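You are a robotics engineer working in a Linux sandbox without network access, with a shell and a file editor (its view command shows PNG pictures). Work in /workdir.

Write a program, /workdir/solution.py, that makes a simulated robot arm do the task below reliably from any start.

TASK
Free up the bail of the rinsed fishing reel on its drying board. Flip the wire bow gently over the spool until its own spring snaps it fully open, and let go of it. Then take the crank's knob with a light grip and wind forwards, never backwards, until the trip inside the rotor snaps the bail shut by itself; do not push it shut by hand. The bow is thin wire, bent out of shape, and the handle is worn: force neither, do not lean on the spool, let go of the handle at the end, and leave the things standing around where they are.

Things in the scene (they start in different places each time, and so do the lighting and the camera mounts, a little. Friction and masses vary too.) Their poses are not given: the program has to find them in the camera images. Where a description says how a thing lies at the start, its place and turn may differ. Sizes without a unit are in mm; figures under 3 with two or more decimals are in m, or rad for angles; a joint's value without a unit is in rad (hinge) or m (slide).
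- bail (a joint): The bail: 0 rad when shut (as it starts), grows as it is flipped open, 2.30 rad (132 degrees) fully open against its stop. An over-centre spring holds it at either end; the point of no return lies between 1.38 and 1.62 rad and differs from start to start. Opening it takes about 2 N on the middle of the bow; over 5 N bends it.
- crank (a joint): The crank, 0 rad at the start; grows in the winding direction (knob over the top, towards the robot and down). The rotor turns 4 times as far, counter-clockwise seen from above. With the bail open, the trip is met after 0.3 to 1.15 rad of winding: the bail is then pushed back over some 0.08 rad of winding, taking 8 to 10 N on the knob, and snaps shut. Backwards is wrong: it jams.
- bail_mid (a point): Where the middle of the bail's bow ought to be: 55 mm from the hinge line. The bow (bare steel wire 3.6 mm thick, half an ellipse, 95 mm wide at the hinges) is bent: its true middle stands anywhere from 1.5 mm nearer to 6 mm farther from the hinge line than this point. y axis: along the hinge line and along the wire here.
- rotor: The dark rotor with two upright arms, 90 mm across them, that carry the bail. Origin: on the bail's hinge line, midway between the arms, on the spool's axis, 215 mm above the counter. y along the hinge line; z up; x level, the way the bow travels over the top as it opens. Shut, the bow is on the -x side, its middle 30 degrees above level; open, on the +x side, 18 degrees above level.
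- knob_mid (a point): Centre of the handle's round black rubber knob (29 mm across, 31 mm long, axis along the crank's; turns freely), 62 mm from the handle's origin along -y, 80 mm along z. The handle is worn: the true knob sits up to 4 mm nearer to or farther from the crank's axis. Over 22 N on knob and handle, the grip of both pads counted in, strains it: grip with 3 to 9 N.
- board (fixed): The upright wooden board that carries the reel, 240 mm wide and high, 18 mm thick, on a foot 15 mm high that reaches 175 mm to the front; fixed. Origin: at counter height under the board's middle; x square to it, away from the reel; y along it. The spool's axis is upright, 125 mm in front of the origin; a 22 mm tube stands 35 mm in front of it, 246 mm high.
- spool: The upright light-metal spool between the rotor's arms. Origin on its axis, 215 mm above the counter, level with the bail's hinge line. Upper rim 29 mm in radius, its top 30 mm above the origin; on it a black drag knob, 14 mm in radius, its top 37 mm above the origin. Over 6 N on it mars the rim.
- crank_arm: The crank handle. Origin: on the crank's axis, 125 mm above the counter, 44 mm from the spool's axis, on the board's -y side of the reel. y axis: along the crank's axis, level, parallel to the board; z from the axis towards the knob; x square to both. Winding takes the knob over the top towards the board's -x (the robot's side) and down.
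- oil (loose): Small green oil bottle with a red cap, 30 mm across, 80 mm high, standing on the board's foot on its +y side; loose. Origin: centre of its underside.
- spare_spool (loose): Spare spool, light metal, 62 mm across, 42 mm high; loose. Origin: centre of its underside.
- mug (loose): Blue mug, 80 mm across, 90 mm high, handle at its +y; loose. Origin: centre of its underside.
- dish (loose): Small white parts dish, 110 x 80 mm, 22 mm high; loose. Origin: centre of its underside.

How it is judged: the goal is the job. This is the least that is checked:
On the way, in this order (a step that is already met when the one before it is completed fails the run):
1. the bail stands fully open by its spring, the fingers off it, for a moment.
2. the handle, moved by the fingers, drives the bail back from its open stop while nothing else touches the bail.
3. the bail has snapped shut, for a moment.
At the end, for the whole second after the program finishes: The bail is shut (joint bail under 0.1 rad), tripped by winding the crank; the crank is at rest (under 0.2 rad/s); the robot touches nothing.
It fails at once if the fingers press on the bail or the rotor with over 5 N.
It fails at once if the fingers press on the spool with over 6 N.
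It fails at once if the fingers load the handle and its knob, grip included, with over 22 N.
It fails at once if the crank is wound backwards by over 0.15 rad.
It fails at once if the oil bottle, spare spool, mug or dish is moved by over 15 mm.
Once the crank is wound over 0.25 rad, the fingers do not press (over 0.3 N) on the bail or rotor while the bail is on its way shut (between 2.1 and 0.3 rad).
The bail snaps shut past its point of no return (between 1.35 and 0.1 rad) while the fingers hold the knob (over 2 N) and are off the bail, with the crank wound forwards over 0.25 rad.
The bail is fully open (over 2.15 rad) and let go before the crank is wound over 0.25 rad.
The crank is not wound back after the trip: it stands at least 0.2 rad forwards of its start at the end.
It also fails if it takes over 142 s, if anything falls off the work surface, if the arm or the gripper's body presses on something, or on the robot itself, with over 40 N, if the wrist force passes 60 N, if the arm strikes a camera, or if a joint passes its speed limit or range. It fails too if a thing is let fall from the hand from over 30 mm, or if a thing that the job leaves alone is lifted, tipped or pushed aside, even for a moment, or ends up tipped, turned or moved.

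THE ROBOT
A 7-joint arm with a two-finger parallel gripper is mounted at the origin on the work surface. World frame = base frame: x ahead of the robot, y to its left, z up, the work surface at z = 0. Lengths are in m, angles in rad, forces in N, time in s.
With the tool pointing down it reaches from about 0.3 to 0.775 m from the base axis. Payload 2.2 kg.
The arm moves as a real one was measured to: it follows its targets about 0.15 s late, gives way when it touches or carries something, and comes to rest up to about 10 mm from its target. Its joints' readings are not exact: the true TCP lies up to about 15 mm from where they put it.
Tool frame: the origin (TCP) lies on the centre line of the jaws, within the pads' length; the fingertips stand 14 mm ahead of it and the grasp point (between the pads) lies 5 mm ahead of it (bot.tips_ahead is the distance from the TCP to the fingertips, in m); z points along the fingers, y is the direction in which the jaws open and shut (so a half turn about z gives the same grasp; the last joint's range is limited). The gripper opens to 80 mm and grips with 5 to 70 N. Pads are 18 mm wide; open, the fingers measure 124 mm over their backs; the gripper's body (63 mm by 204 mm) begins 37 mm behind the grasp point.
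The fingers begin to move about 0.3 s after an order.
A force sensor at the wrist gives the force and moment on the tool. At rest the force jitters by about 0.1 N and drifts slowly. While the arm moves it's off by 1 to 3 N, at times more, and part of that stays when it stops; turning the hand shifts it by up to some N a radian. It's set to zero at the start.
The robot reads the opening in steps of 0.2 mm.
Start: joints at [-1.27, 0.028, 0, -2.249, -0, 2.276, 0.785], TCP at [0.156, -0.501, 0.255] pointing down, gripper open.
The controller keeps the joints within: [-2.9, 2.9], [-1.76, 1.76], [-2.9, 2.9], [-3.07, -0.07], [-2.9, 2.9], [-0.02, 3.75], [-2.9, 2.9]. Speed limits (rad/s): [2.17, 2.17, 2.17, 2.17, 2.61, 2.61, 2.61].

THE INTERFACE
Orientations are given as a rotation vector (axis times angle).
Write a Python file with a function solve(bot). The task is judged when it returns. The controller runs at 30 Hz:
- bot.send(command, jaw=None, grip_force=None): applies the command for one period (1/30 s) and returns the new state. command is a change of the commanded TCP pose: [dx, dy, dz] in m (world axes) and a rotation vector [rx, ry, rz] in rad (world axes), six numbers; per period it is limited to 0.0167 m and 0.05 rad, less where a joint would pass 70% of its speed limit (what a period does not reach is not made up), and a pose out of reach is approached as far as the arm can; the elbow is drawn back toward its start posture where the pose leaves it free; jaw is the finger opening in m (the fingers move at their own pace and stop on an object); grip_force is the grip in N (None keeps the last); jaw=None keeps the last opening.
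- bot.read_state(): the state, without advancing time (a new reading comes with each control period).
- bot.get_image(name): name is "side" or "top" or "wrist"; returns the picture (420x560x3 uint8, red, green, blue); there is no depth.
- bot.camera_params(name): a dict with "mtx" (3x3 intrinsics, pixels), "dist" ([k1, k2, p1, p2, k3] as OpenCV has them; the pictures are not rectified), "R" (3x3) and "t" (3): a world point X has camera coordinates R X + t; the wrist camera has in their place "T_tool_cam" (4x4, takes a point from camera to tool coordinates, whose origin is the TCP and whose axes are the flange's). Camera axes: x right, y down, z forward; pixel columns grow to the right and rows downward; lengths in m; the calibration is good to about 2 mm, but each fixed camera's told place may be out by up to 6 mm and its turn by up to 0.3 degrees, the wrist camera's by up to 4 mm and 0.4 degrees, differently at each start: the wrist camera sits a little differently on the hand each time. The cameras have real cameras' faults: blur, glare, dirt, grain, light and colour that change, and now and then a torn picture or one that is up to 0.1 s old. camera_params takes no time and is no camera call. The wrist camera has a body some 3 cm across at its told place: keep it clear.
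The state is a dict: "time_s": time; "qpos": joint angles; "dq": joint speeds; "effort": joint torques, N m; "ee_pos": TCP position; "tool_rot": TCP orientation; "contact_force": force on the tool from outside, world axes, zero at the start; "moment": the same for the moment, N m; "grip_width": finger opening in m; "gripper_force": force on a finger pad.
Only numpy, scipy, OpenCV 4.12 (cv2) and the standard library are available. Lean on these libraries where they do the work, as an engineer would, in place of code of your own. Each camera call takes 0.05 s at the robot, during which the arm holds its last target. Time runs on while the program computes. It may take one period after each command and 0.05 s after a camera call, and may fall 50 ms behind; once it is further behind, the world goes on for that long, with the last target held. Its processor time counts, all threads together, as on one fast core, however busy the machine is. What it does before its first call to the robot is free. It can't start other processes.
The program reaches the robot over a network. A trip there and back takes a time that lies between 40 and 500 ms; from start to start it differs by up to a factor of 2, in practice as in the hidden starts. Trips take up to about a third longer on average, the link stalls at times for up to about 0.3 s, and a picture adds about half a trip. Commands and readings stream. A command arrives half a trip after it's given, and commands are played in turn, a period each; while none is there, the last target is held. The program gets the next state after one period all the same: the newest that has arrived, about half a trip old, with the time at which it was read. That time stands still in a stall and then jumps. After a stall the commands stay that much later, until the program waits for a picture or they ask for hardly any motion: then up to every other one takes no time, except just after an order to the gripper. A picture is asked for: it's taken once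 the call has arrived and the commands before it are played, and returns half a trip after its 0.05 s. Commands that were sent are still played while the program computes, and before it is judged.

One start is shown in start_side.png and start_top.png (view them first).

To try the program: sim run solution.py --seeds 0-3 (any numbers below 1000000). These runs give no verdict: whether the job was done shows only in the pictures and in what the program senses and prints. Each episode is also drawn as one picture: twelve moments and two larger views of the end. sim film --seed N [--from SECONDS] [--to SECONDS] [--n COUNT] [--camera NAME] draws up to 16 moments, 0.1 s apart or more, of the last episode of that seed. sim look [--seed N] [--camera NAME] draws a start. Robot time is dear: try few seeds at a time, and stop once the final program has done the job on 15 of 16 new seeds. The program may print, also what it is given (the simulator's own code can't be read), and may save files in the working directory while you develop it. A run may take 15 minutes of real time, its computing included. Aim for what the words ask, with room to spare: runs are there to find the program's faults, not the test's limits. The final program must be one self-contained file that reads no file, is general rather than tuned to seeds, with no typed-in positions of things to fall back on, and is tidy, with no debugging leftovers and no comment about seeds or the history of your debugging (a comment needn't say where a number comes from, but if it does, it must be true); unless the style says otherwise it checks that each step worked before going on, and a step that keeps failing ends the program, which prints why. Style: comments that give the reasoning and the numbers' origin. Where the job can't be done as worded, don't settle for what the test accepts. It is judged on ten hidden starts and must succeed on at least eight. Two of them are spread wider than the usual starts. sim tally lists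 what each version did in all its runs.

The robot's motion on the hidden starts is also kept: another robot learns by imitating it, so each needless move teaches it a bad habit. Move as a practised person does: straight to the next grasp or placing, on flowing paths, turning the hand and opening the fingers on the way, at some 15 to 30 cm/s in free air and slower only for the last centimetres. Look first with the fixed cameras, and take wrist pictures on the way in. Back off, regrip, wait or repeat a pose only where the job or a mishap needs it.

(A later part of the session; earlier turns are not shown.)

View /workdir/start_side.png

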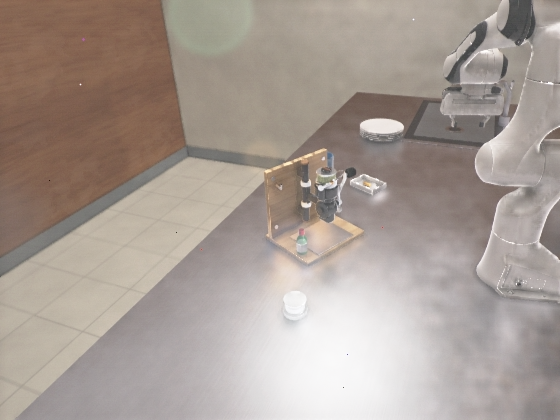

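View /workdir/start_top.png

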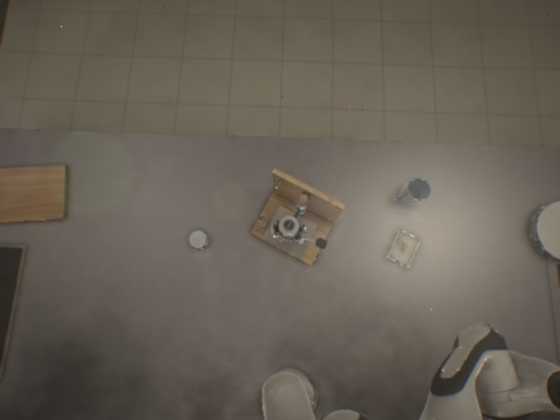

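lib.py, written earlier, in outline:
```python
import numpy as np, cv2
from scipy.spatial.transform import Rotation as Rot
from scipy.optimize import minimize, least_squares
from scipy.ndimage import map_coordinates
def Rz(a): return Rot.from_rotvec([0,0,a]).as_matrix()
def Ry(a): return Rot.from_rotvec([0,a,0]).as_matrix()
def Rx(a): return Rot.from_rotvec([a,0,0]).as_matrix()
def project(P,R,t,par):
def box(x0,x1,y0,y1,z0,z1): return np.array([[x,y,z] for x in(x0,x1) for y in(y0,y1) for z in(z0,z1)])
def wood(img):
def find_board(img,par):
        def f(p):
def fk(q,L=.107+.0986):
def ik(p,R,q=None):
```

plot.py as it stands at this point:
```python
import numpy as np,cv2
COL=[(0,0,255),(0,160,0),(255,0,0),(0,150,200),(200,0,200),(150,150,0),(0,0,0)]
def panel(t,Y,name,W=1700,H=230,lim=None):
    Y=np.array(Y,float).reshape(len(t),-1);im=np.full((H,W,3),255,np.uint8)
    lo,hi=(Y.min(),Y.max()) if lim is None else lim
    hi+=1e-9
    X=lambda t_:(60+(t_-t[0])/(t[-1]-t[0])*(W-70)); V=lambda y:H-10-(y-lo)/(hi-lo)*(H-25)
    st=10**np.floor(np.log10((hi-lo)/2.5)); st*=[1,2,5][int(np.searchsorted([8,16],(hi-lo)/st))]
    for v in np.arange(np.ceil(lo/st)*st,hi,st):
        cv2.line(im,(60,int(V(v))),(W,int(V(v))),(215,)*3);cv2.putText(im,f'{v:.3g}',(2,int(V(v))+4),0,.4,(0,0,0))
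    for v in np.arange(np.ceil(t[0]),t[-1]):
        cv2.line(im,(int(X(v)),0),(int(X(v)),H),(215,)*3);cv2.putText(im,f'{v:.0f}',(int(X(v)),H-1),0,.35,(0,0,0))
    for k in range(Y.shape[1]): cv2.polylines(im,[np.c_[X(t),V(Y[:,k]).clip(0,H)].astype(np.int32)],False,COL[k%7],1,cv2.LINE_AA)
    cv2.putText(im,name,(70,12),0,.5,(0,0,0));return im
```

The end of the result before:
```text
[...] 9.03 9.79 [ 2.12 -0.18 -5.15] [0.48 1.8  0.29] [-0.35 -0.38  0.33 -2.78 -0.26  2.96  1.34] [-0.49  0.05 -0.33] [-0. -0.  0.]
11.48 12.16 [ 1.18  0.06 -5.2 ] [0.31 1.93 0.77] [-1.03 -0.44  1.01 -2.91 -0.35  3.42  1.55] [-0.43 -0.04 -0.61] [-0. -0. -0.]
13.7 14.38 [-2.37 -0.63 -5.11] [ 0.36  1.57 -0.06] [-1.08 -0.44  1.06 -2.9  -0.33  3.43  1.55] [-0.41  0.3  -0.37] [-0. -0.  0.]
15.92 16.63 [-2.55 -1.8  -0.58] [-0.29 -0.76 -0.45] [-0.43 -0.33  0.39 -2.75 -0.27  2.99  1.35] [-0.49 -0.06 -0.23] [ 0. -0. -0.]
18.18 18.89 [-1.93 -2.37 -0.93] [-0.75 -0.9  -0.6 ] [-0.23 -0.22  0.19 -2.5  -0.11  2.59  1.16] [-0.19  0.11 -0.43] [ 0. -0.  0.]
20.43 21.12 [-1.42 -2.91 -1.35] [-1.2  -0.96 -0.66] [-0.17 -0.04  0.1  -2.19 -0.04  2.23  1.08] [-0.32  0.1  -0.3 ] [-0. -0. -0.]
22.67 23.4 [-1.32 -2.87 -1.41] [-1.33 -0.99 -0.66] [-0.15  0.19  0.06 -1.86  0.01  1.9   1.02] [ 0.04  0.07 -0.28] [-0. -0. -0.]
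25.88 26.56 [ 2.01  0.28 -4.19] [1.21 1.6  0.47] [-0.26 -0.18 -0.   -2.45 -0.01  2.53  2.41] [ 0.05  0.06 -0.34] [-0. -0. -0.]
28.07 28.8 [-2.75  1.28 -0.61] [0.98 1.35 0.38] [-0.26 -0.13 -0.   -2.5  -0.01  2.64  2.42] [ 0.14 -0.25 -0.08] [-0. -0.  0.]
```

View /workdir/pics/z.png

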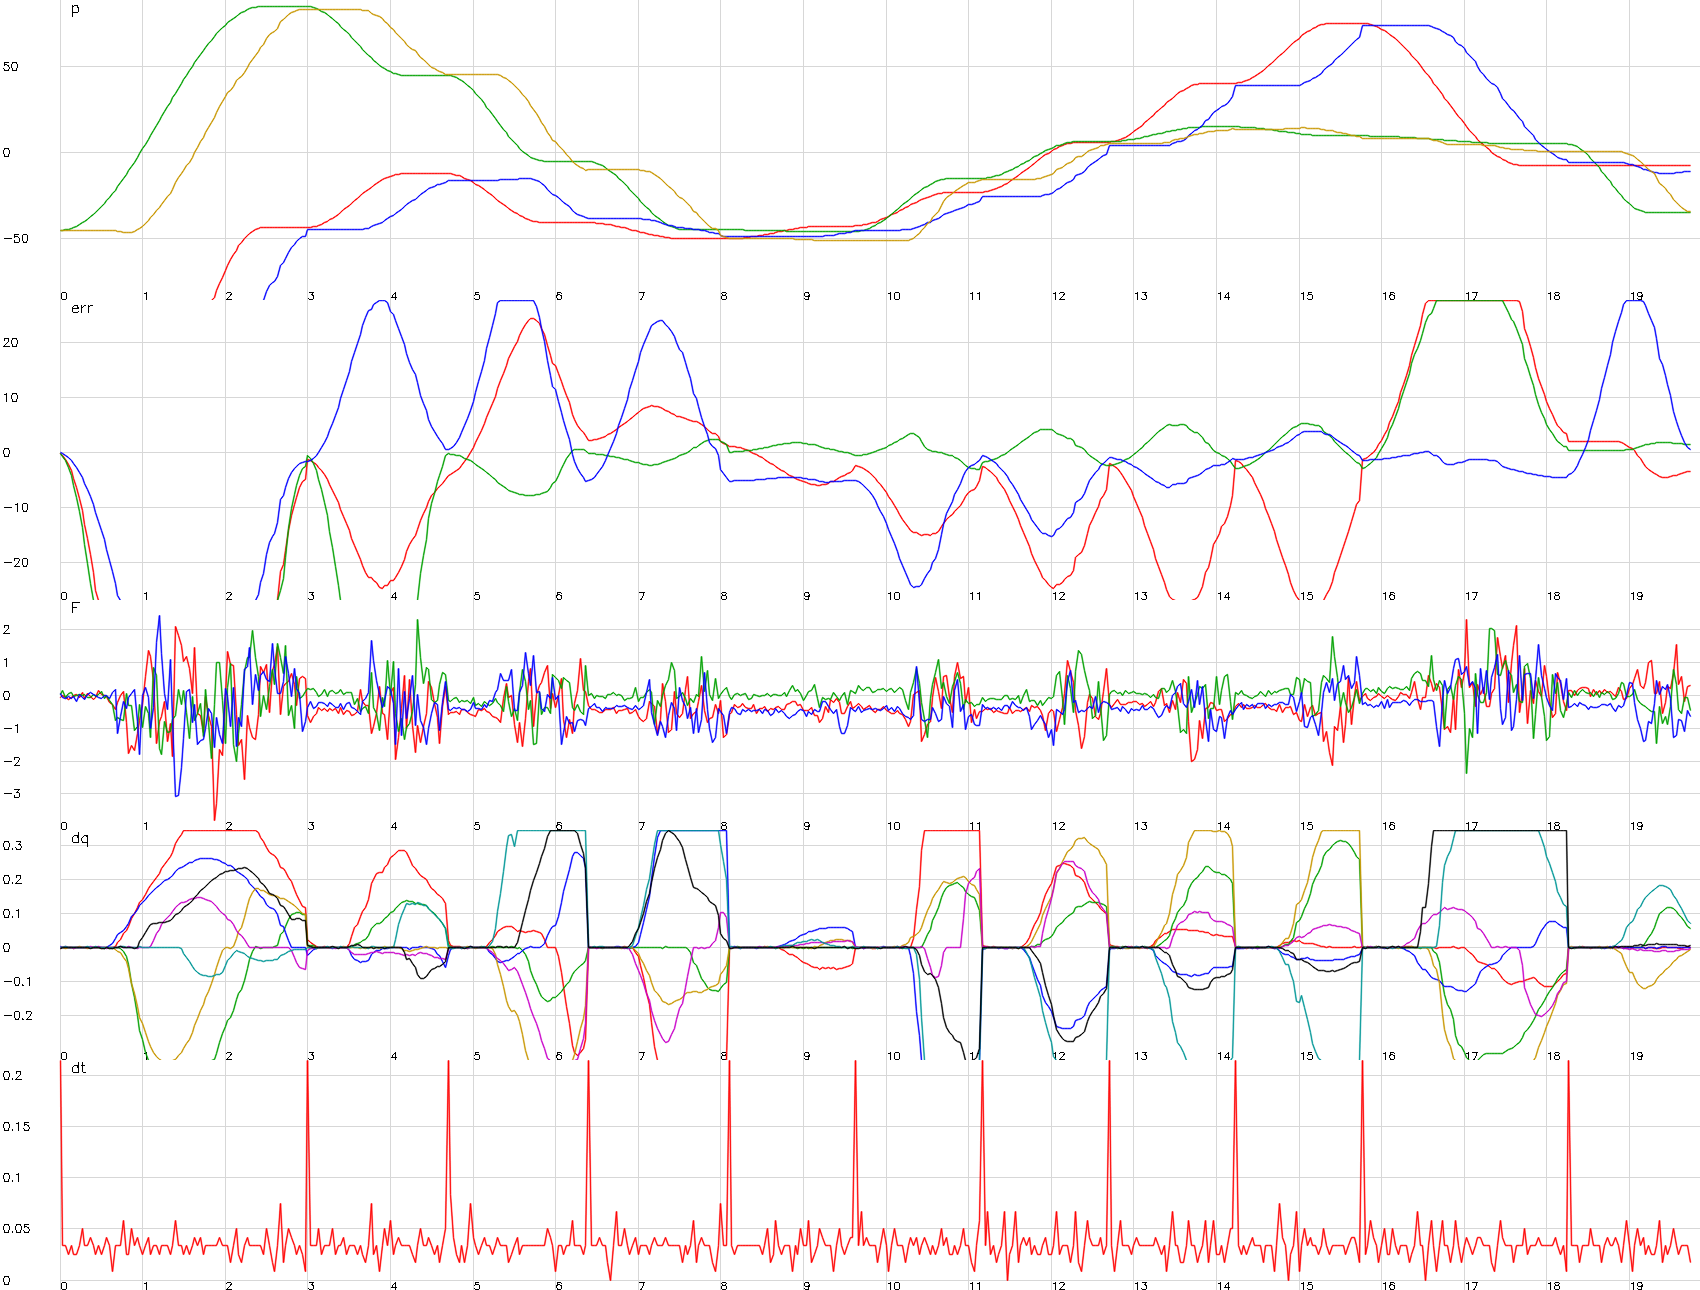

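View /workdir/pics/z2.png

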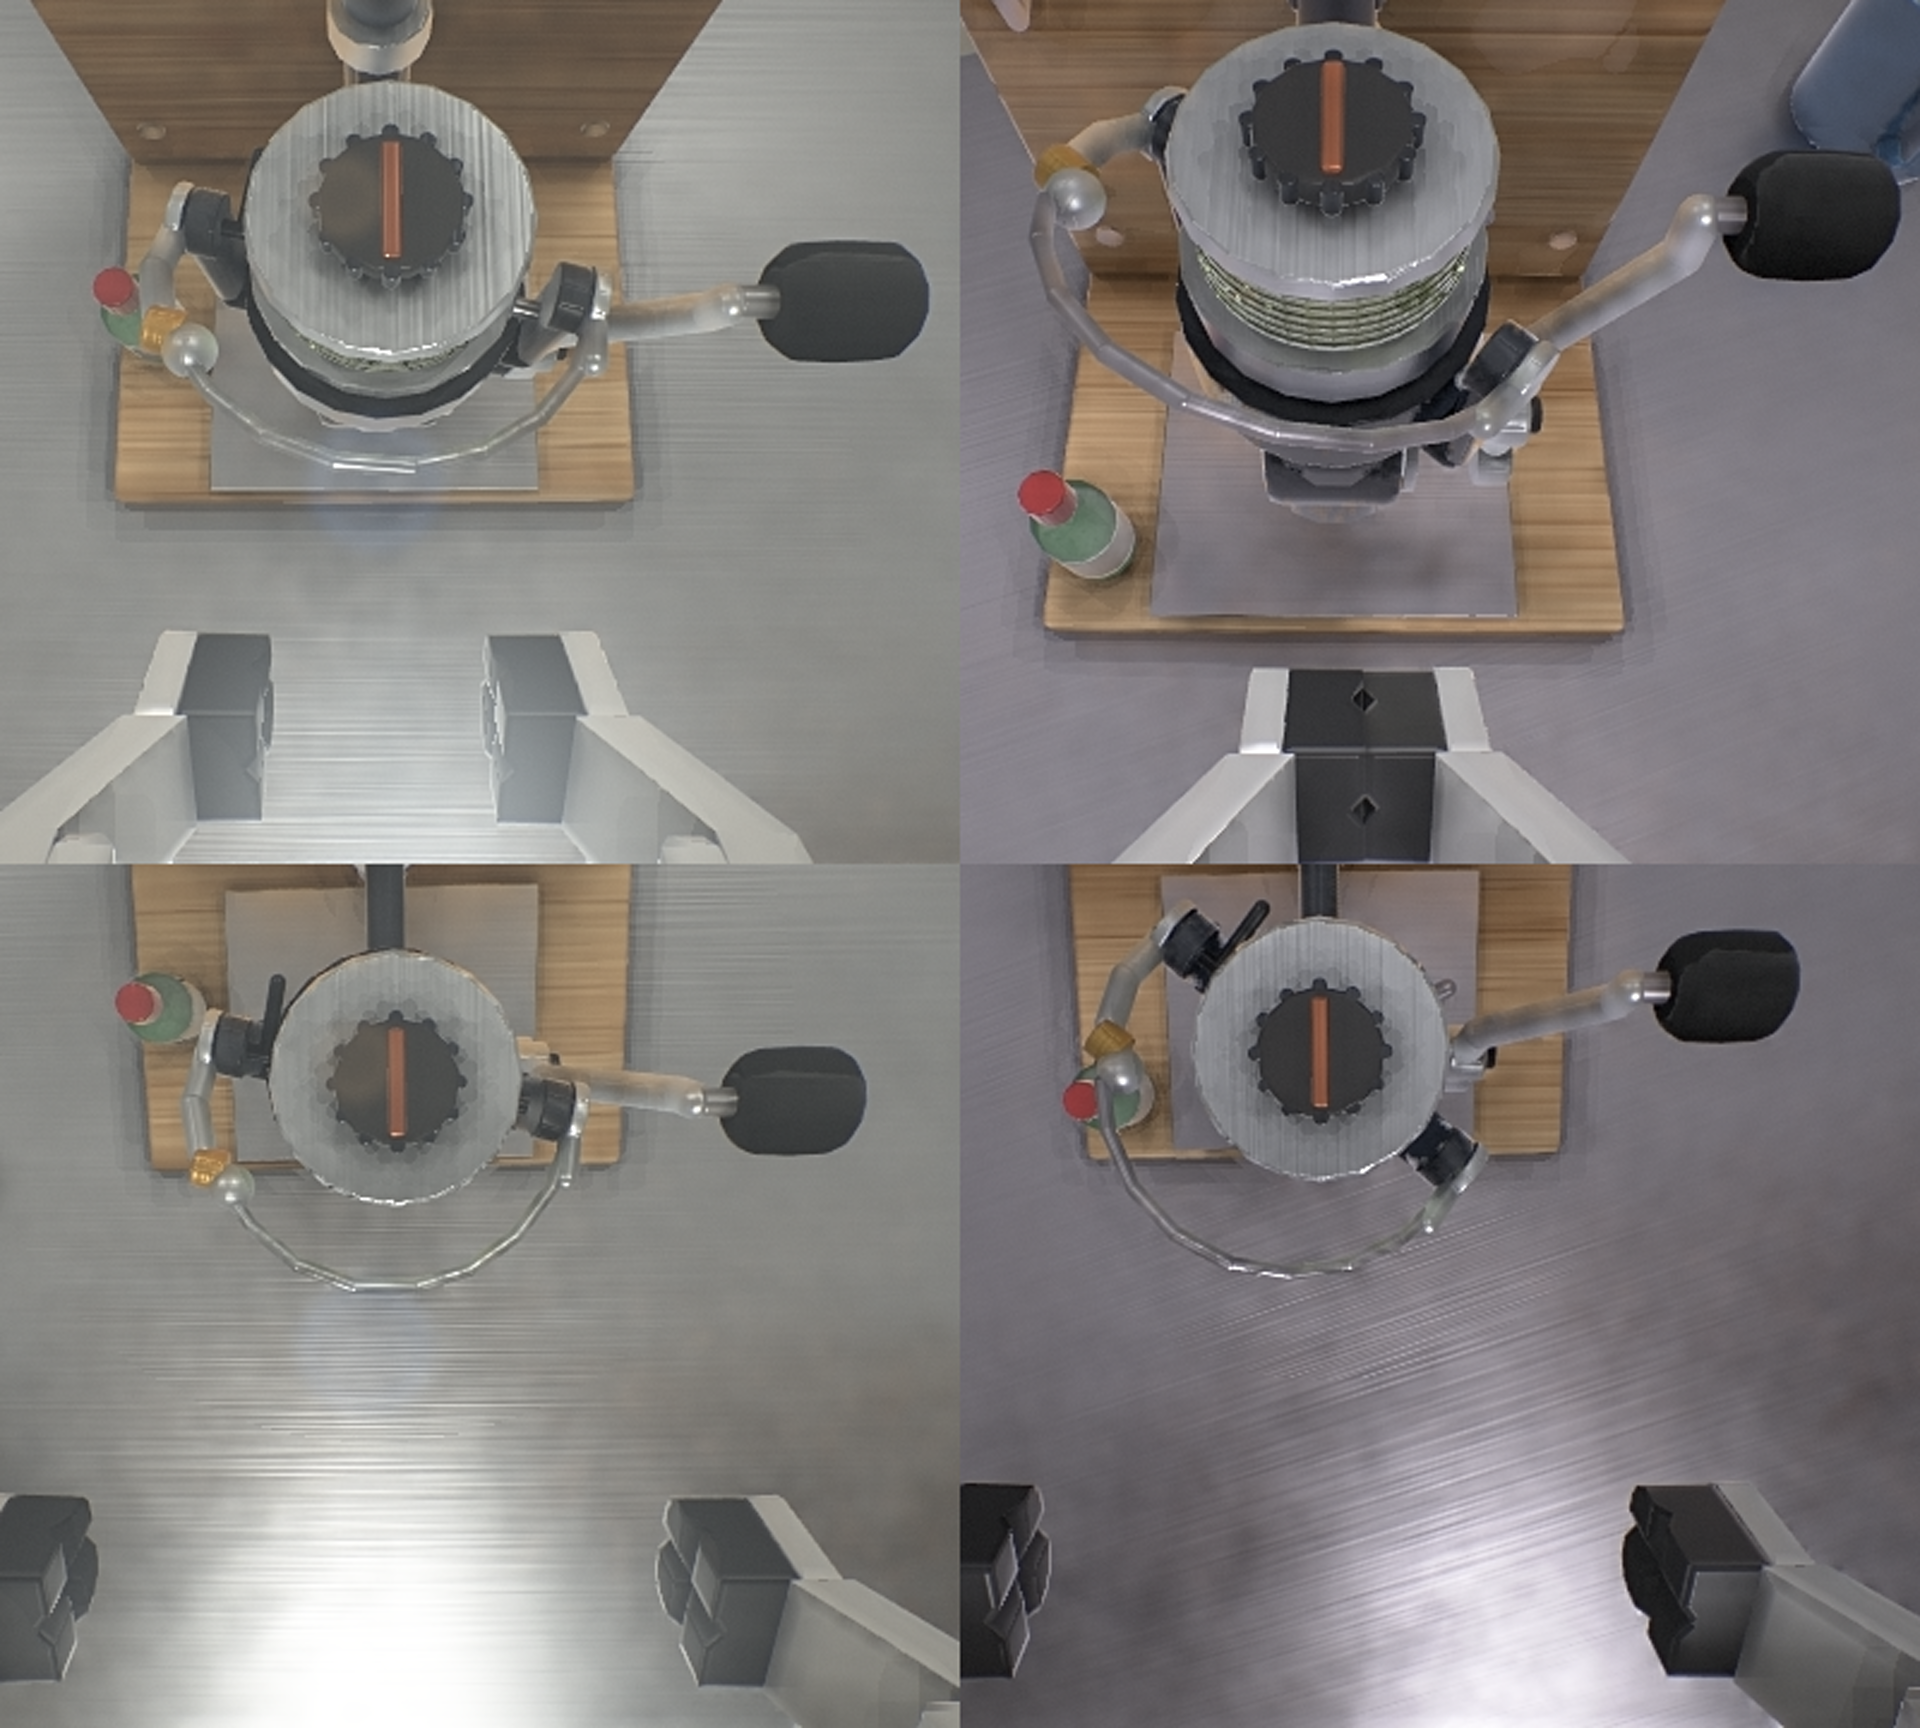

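```bash
cd /workdir; cat > t4.py <<'E'
from lib import *;import pickle
np.set_printoptions(precision=3,suppress=True,linewidth=170)
D=[pickle.load(open(f'data/p{s}.pkl','rb')) for s in(2,3)]
# dead bands from the rest errors
A=[];b=[]
for d in D:
    L=d['log'];prev=0;sg=np.zeros(7)
    for im,st,i in d['pics'][1:]:
        qs=np.array([l[2]['qpos'] for l in L[prev:i]]+[st['qpos']]);prev=i
        for j in range(7):
            k=np.where(abs(qs[:,j]-qs[-1,j])>.001)[0]
            if len(k): sg[j]=np.sign(qs[-1,j]-qs[k[-1],j])
        cp,cR,_=L[i-1];p,R,J=fk(st['qpos'])
        e=np.r_[cp-p,Rot.from_matrix(cR@R.T).as_rotvec()];W=np.array([1,1,1,.2,.2,.2])
        A.append(np.c_[J*sg,J]*W[:,None]);b.append(e*W)
A=np.vstack(A);b=np.concatenate(b)
for n in(7,14):
    r=least_squares(lambda x:np.r_[A[:,:n]@x-b,x*.01],np.zeros(n),loss='soft_l1',f_scale=3e-4);print(r.x*1e3,np.std(r.fun[:-n].reshape(-1,6),0)*1e3)
def simq(d,k,w,lam=1e-4,prop=0):
    q=d['pics'][0][1]['qpos'].copy();out=[]
    for cp,cR,_ in d['log']:
        for it in range(2):
            p,R,J=fk(q);e=np.r_[cp-p,Rot.from_matrix(cR@R.T).as_rotvec()]
            Ji=J.T@np.linalg.inv(J@J.T+lam*np.eye(6))
            q=q+Ji@e+(it==0)*k*(min(1,np.linalg.norm(e)/prop) if prop else 1)*(np.eye(7)-np.linalg.pinv(J)@J)@(w*(Q0-q))
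        out.append(q)
    return np.array([out[i-1]-st['qpos'] for _,st,i in d['pics'][1:]])
for k,w in((0,1),(.003,1),(.01,1),(.01,np.array([0,1,1,1,1,1,0])),(.03,np.array([0,1,1,1,1,1,0])),(.01,np.eye(7)[2]),(.03,np.eye(7)[2])):
    print(k,w,simq(D[0],k,w)[:,2])
E
python3 t4.py
```

```text
[17.441  0.288 15.307  7.065 11.086 23.485 13.905] [2.573 0.934 2.31  1.901 1.558 0.882]
[ 18.237   5.961  17.024   6.775   9.676  19.838  14.075 -16.832  -1.428  18.99    3.396   1.365   7.637   0.571] [2.182 0.71  1.688 1.41  1.641 0.678]
0 1 [ 0.267  0.462  0.433 -0.138 -0.141  0.448  0.693  0.871  0.839  0.901  0.941]
0.003 1 [ 0.26   0.448  0.41  -0.104 -0.089  0.356  0.557  0.679  0.671  0.703  0.727]
0.01 1 [ 0.248  0.43   0.376 -0.067 -0.044  0.256  0.447  0.575  0.579  0.659  0.707]
0.01 [0 1 1 1 1 1 0] [ 0.125  0.192  0.166 -0.008 -0.006  0.115  0.167  0.176  0.152  0.129  0.105]
0.03 [0 1 1 1 1 1 0] [-0.065 -0.069 -0.019  0.011 -0.004  0.043 -0.01  -0.03  -0.035  0.018  0.02 ]
0.01 [0. 0. 1. 0. 0. 0. 0.] [ 0.164  0.246  0.212 -0.02  -0.02   0.176  0.239  0.238  0.204  0.166  0.136]
0.03 [0. 0. 1. 0. 0. 0. 0.] [-0.002 -0.02  -0.026  0.038  0.03  -0.103 -0.112 -0.084 -0.062  0.008  0.015]
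```

```bash
cd /workdir; cat > t5.py <<'E'
from lib import *;import pickle
np.set_printoptions(precision=3,suppress=True,linewidth=170)
D=[pickle.load(open(f'data/p{s}.pkl','rb')) for s in(2,3)]
S=[]
for n,d in enumerate(D):
    L=d['log'];prev=0;sg=np.zeros(7)
    for im,st,i in d['pics'][1:]:
        qs=np.array([l[2]['qpos'] for l in L[prev:i]]+[st['qpos']]);prev=i
        for j in range(7):
            k=np.where(abs(qs[:,j]-qs[-1,j])>.001)[0]
            if len(k): sg[j]=np.sign(qs[-1,j]-qs[k[-1],j])
        cp,cR,_=L[i-1];p,R,J=fk(st['qpos'])
        S.append((J,sg.copy(),np.r_[cp-p,Rot.from_matrix(cR@R.T).as_rotvec()],n))
Kq=np.diag([40,30,50,25,35,25,10.]);W=np.array([1,1,1,.1,.1,.1])
def res(x):
    Kx=np.diag([x[7]*100]*3+[x[8]]*3)
    return np.concatenate([W*(J@np.linalg.solve(Kq+J.T@Kx@J,x[:7]*sg+x[9:16])-e) for J,sg,e,n in S]+[x[9:]*1e-3])
r=least_squares(res,np.r_[np.ones(7)*.5,5,15,np.zeros(7)],loss='soft_l1',f_scale=2e-4);print(r.x);print(r.fun[:-7].reshape(-1,6)*1e3)
def simq(d,w):
    q=d['pics'][0][1]['qpos'].copy();out=[]
    for cp,cR,_ in d['log']:
            p,R,J=fk(q);e=np.r_[cp-p,Rot.from_matrix(cR@R.T).as_rotvec()]
            Ji=np.linalg.pinv(J)
            q=q+Ji@e+(np.eye(7)-Ji@J)@(w*(Q0-q))
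            out.append(q)
    return np.array([out[i-1]-st['qpos'] for _,st,i in d['pics'][1:]])
r=least_squares(lambda w:simq(D[0],w).ravel(),np.array([0,.02,.02,.02,.02,.02,0]),max_nfev=8,diff_step=1e-3,x_scale=.01);print(r.x*100);print(simq(D[1],r.x))
E
time python3 t5.py
```

```text
[ 0.943  0.761  0.645  0.294  0.717  0.818  0.252  2.85   4.321 -0.037 -0.572  0.538  0.451  0.168  0.22  -0.022]
[[-0.295  1.553  0.297 -0.001 -0.043  0.337]
 [-0.198  0.887 -0.296 -0.278 -0.049  1.335]
 [ 0.311  0.054 -0.493 -0.124 -0.042  0.247]
 [-0.601 -1.51   0.009 -1.111 -0.087  0.249]
 [-2.161 -3.212  2.554 -2.751 -0.885 -0.364]
 [-0.234 -0.142  0.092  0.103  0.475 -0.375]
 [-0.148 -0.304  0.23   0.092  0.179 -0.185]
 [ 0.077 -0.764 -0.02  -0.19  -0.196 -0.125]
 [-0.042 -0.599  0.007 -0.038 -0.503 -0.056]
 [ 0.972  0.16   0.176  0.265  0.189 -0.055]
 [ 0.059 -0.103 -1.716  0.009  0.526 -0.144]
 [ 0.228  1.793  0.105 -0.082 -0.031  0.359]
 [-0.251  1.063 -0.612 -0.345 -0.03   1.397]
 [ 0.308  0.159 -0.592 -0.126  0.061  0.256]
 [ 0.117 -0.374 -0.96   0.076  0.232  0.067]
 [-1.11  -0.755  0.173  0.083 -0.407 -1.336]
 [ 0.097  0.006  0.164 -0.127  0.412 -0.348]
 [ 0.026 -0.052  0.138  0.02   0.177 -0.163]
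 [ 0.199 -0.44  -0.096 -0.242 -0.108 -0.088]
 [ 0.107 -0.363 -0.069 -0.234 -0.431 -0.031]
 [ 1.041  0.379  0.239  0.314  0.119 -0.045]
 [ 0.274  0.398 -1.711  0.357  0.487 -0.1  ]]
[ -0.034  12.006   1.453  -4.957  -1.587 -23.736   0.079]
[[ 0.026  0.014 -0.021  0.02  -0.023 -0.025  0.026]
 [ 0.027  0.006 -0.024 -0.003 -0.019  0.028  0.001]
 [-0.024 -0.024  0.023 -0.017 -0.013  0.029  0.023]
 [-0.038 -0.049  0.027 -0.007 -0.055  0.034  0.085]
 [-0.168 -0.116  0.05   0.054 -0.45   0.072  0.423]
 [ 0.185  0.027 -0.211  0.027 -0.182 -0.04   0.123]
 [ 0.121  0.012 -0.118  0.018 -0.018 -0.027  0.004]
 [ 0.084  0.01  -0.083  0.021  0.022 -0.028 -0.023]
 [ 0.069  0.014 -0.074  0.026  0.034 -0.032 -0.031]
 [ 0.018 -0.021 -0.018 -0.024 -0.035  0.034  0.033]
 [ 0.005  0.001 -0.006 -0.008 -0.029  0.037  0.029]]

real	0m11.927s
user	0m12.442s
sys	0m0.056s
```

```bash
cd /workdir; cat > t6.py <<'E'
from lib import *;from plot import *;import pickle
np.set_printoptions(precision=3,suppress=True,linewidth=170)
D=[pickle.load(open(f'data/p{s}.pkl','rb')) for s in(2,3)]
def frames(q):
    R=np.eye(3);p=np.zeros(3);o=[]
    for (a,d,al),th in zip(DH,q):
        p=p+R@[a,0,0];R=R@Rx(al);p=p+R@[0,0,d];R=R@Rz(th);o.append((p,R))
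    return o
def Y(q):
    F=frames(q);y=np.zeros((7,28));g=np.array([0,0,9.81])
    for l,(p,R) in enumerate(F):
        for j in range(l+1):
            z=F[j][1][:,2];c=np.cross(g,z)
            y[j,4*l]=c@(p-F[j][0]);y[j,4*l+1:4*l+4]=c@R
    return y
st=[l[2] for d in D for l in d['log']]
q=np.array([s['qpos'] for s in st]);dq=np.array([s['dq'] for s in st]);ef=np.array([s['effort'] for s in st])
YY=np.array([Y(a) for a in q]);m=abs(dq)>.02
A=np.concatenate([YY,np.sign(dq)[:,:,None]*np.eye(7),dq[:,:,None]*np.eye(7)],2)
x=np.linalg.lstsq(A[m],ef[m],rcond=1e-5)[0];print(x[28:35],x[35:])
r=ef-YY@x[:28];n=len(D[0]['log']);t=np.arange(n)/30
cv2.imwrite('pics/z.png',np.vstack([panel(t,np.c_[r[:n,j],dq[:n,j]*3],f'j{j+1}',lim=(-2,2),H=200) for j in range(7)]))
pickle.dump(x,open('data/grav.pkl','wb'))
E
python3 t6.py
```

View /workdir/pics/z.png

```text
[1.113 1.431 0.811 0.817 0.932 0.895 0.366] [-0.037  0.594  0.115 -0.189  0.053 -0.041  0.061]
```

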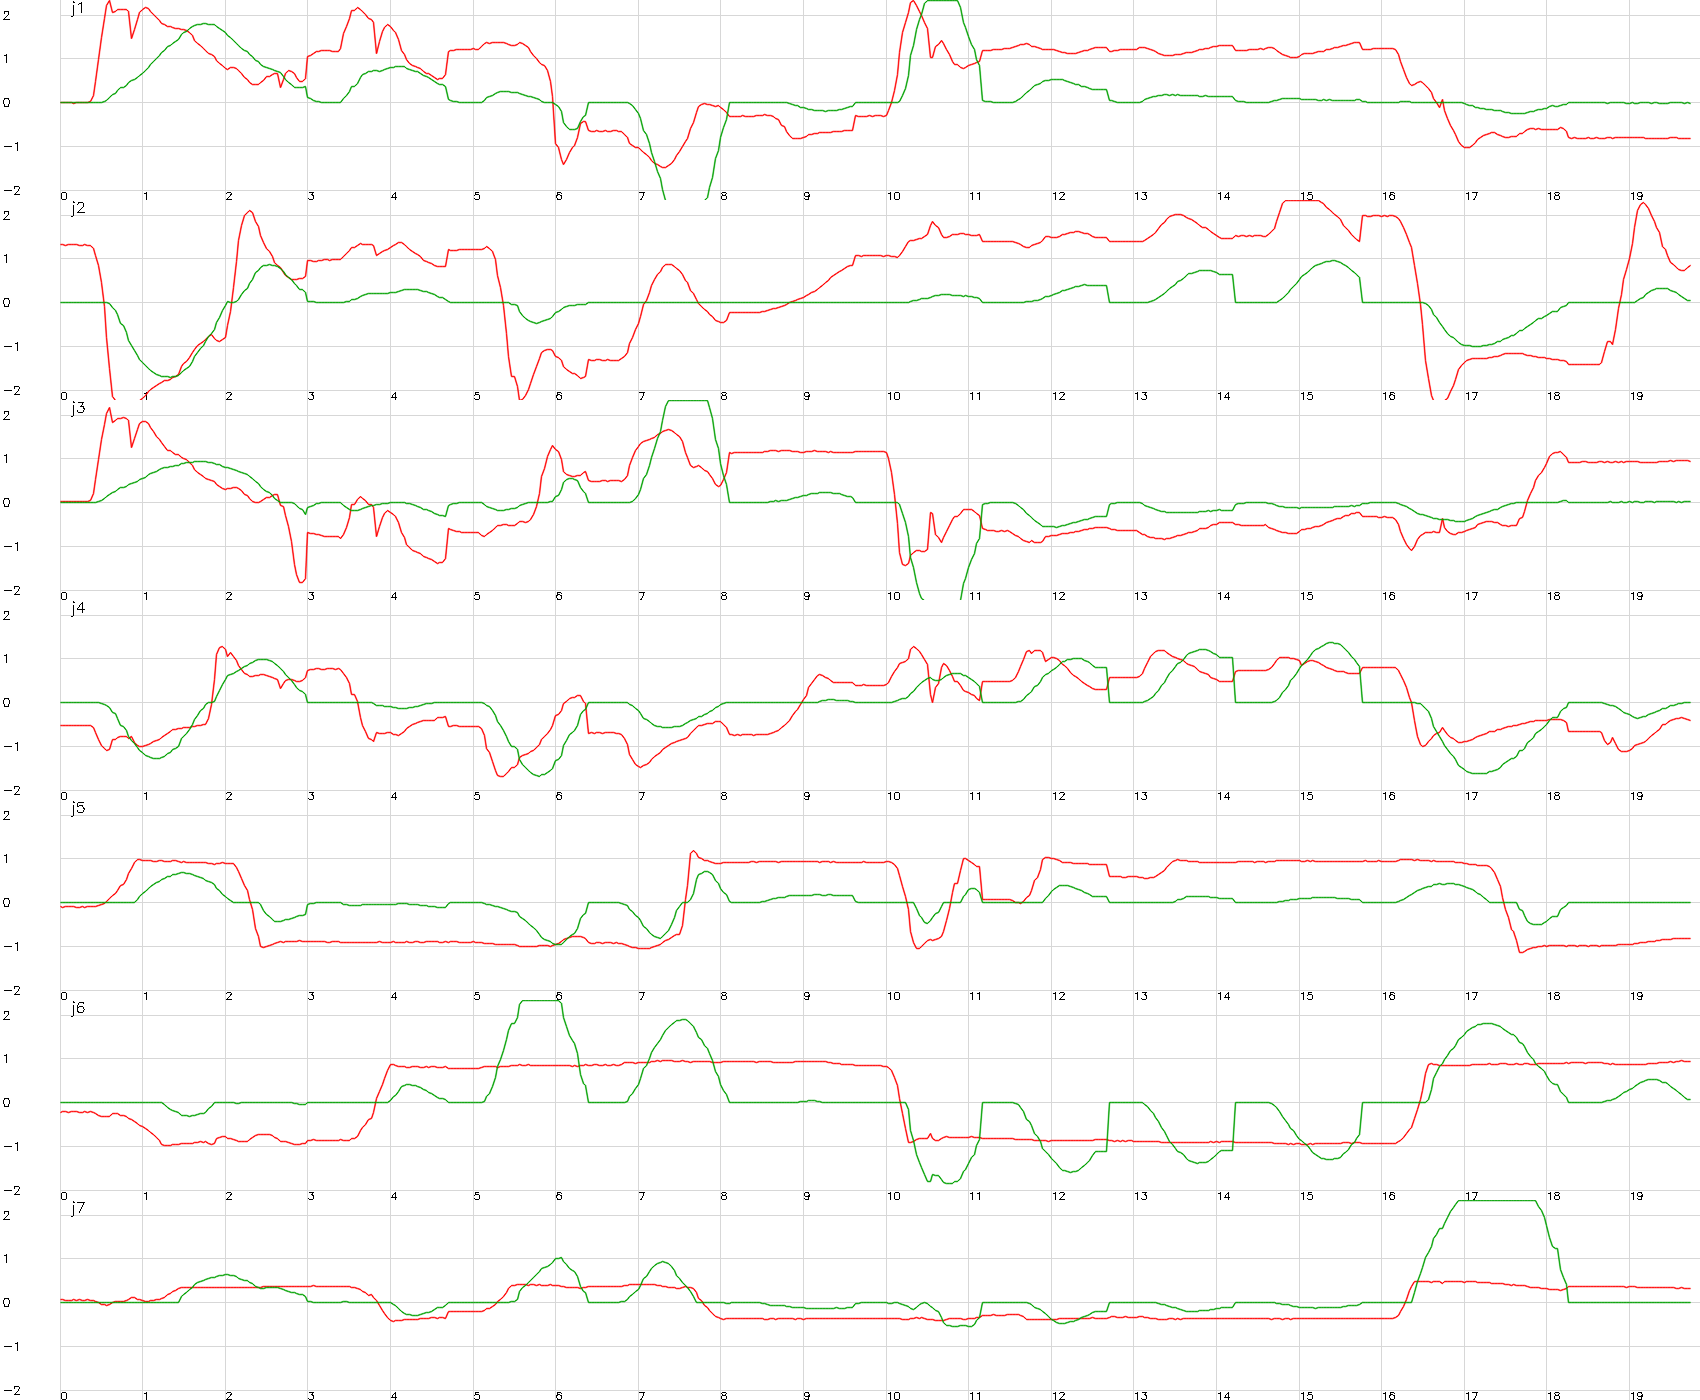

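```bash
cd /workdir; cat > t7.py <<'E'
exec(open('t6.py').read().split('st=[')[0])
x0=pickle.load(open('data/grav.pkl','rb'))[:28]
S=[]
for n,d in enumerate(D):
    L=d['log']
    for k,(im,st,i) in enumerate(d['pics']):
        p,R,J=fk(st['qpos'])
        if i==0: e=np.zeros(6)
        else: cp,cR,_=L[i-1];e=np.r_[cp-p,Rot.from_matrix(cR@R.T).as_rotvec()]
        if i: S.append((J,st['effort'],Y(st['qpos']),e))
W=np.array([1,1,1,.1,.1,.1]);Kq0=np.array([40,30,50,25,35,25,10.])
for free in(0,1):
  def res(x):
    Kx=np.diag([x[7]*100]*3+[x[8]]*3);Kq=np.diag(x[:7] if free else Kq0)
    return np.concatenate([W*(J@np.linalg.solve(Kq+J.T@Kx@J,t-y@(x0+x[9:]))-e) for J,t,y,e in S]+[x[9:]*1e-3,(x[:7]-Kq0)*1e-6])
  r=least_squares(res,np.r_[Kq0,5,15,np.zeros(28)],loss='soft_l1',f_scale=2e-4);print(r.x[:9]);print(r.fun[:-35].reshape(-1,6).std(0)*1e3)
print(np.array([t-y@(x0+r.x[9:]) for J,t,y,e in S]))
E
python3 t7.py
```

```text
[40.    30.    50.    25.    35.    25.    10.     8.343  9.317]
[0.793 1.03  0.478 0.221 0.216 0.163]
[51.325 45.484 81.89  47.641 38.733 24.879 13.217  4.113  6.416]
[0.244 0.521 0.536 0.232 0.165 0.222]
[[ 1.021  0.427 -0.574  1.258 -0.662 -0.551  0.377]
 [ 1.142  0.429 -0.499  0.045 -0.673  1.088 -0.189]
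 [-0.65  -2.232  0.615  0.149 -0.844  1.188  0.41 ]
 [-0.296 -1.419  1.2    0.226  0.861  1.248 -0.312]
 [-0.294 -0.098  1.211  1.381  0.878  1.16  -0.31 ]
 [ 1.179  0.321 -0.481  1.345  0.138 -0.49  -0.247]
 [ 1.163  0.333 -0.508  1.303  0.738 -0.552 -0.306]
 [ 1.179  0.278 -0.483  1.328  1.151 -0.605 -0.356]
 [ 1.205  0.454 -0.418  1.262  1.196 -0.667 -0.38 ]
 [-0.795 -2.501  0.962  0.06  -0.869  1.22   0.347]
 [-0.812 -0.208  0.977  0.285 -0.704  1.223  0.306]
 [ 0.999  0.419 -0.714  1.327 -0.681 -0.547  0.382]
 [ 1.105  0.403 -0.63   0.291 -0.698  1.099 -0.185]
 [-0.712 -2.185  0.67   0.19  -0.894  1.215  0.42 ]
 [-0.705 -1.893  1.117  0.149  0.833  1.249  0.428]
 [-0.624 -1.301  1.167  1.364  0.823  1.248 -0.02 ]
 [ 1.159  0.305 -0.588  1.32   0.468 -0.468 -0.288]
 [ 1.126  0.267 -0.644  1.337  0.784 -0.531 -0.305]
 [ 1.111  0.204 -0.625  1.34   1.103 -0.592 -0.36 ]
 [ 1.101  0.401 -0.545  1.285  1.193 -0.656 -0.387]
 [-0.877 -2.406  0.812  0.054 -0.928  1.213  0.341]
 [-0.836 -0.191  0.724  0.287 -0.945  1.21   0.344]]
```

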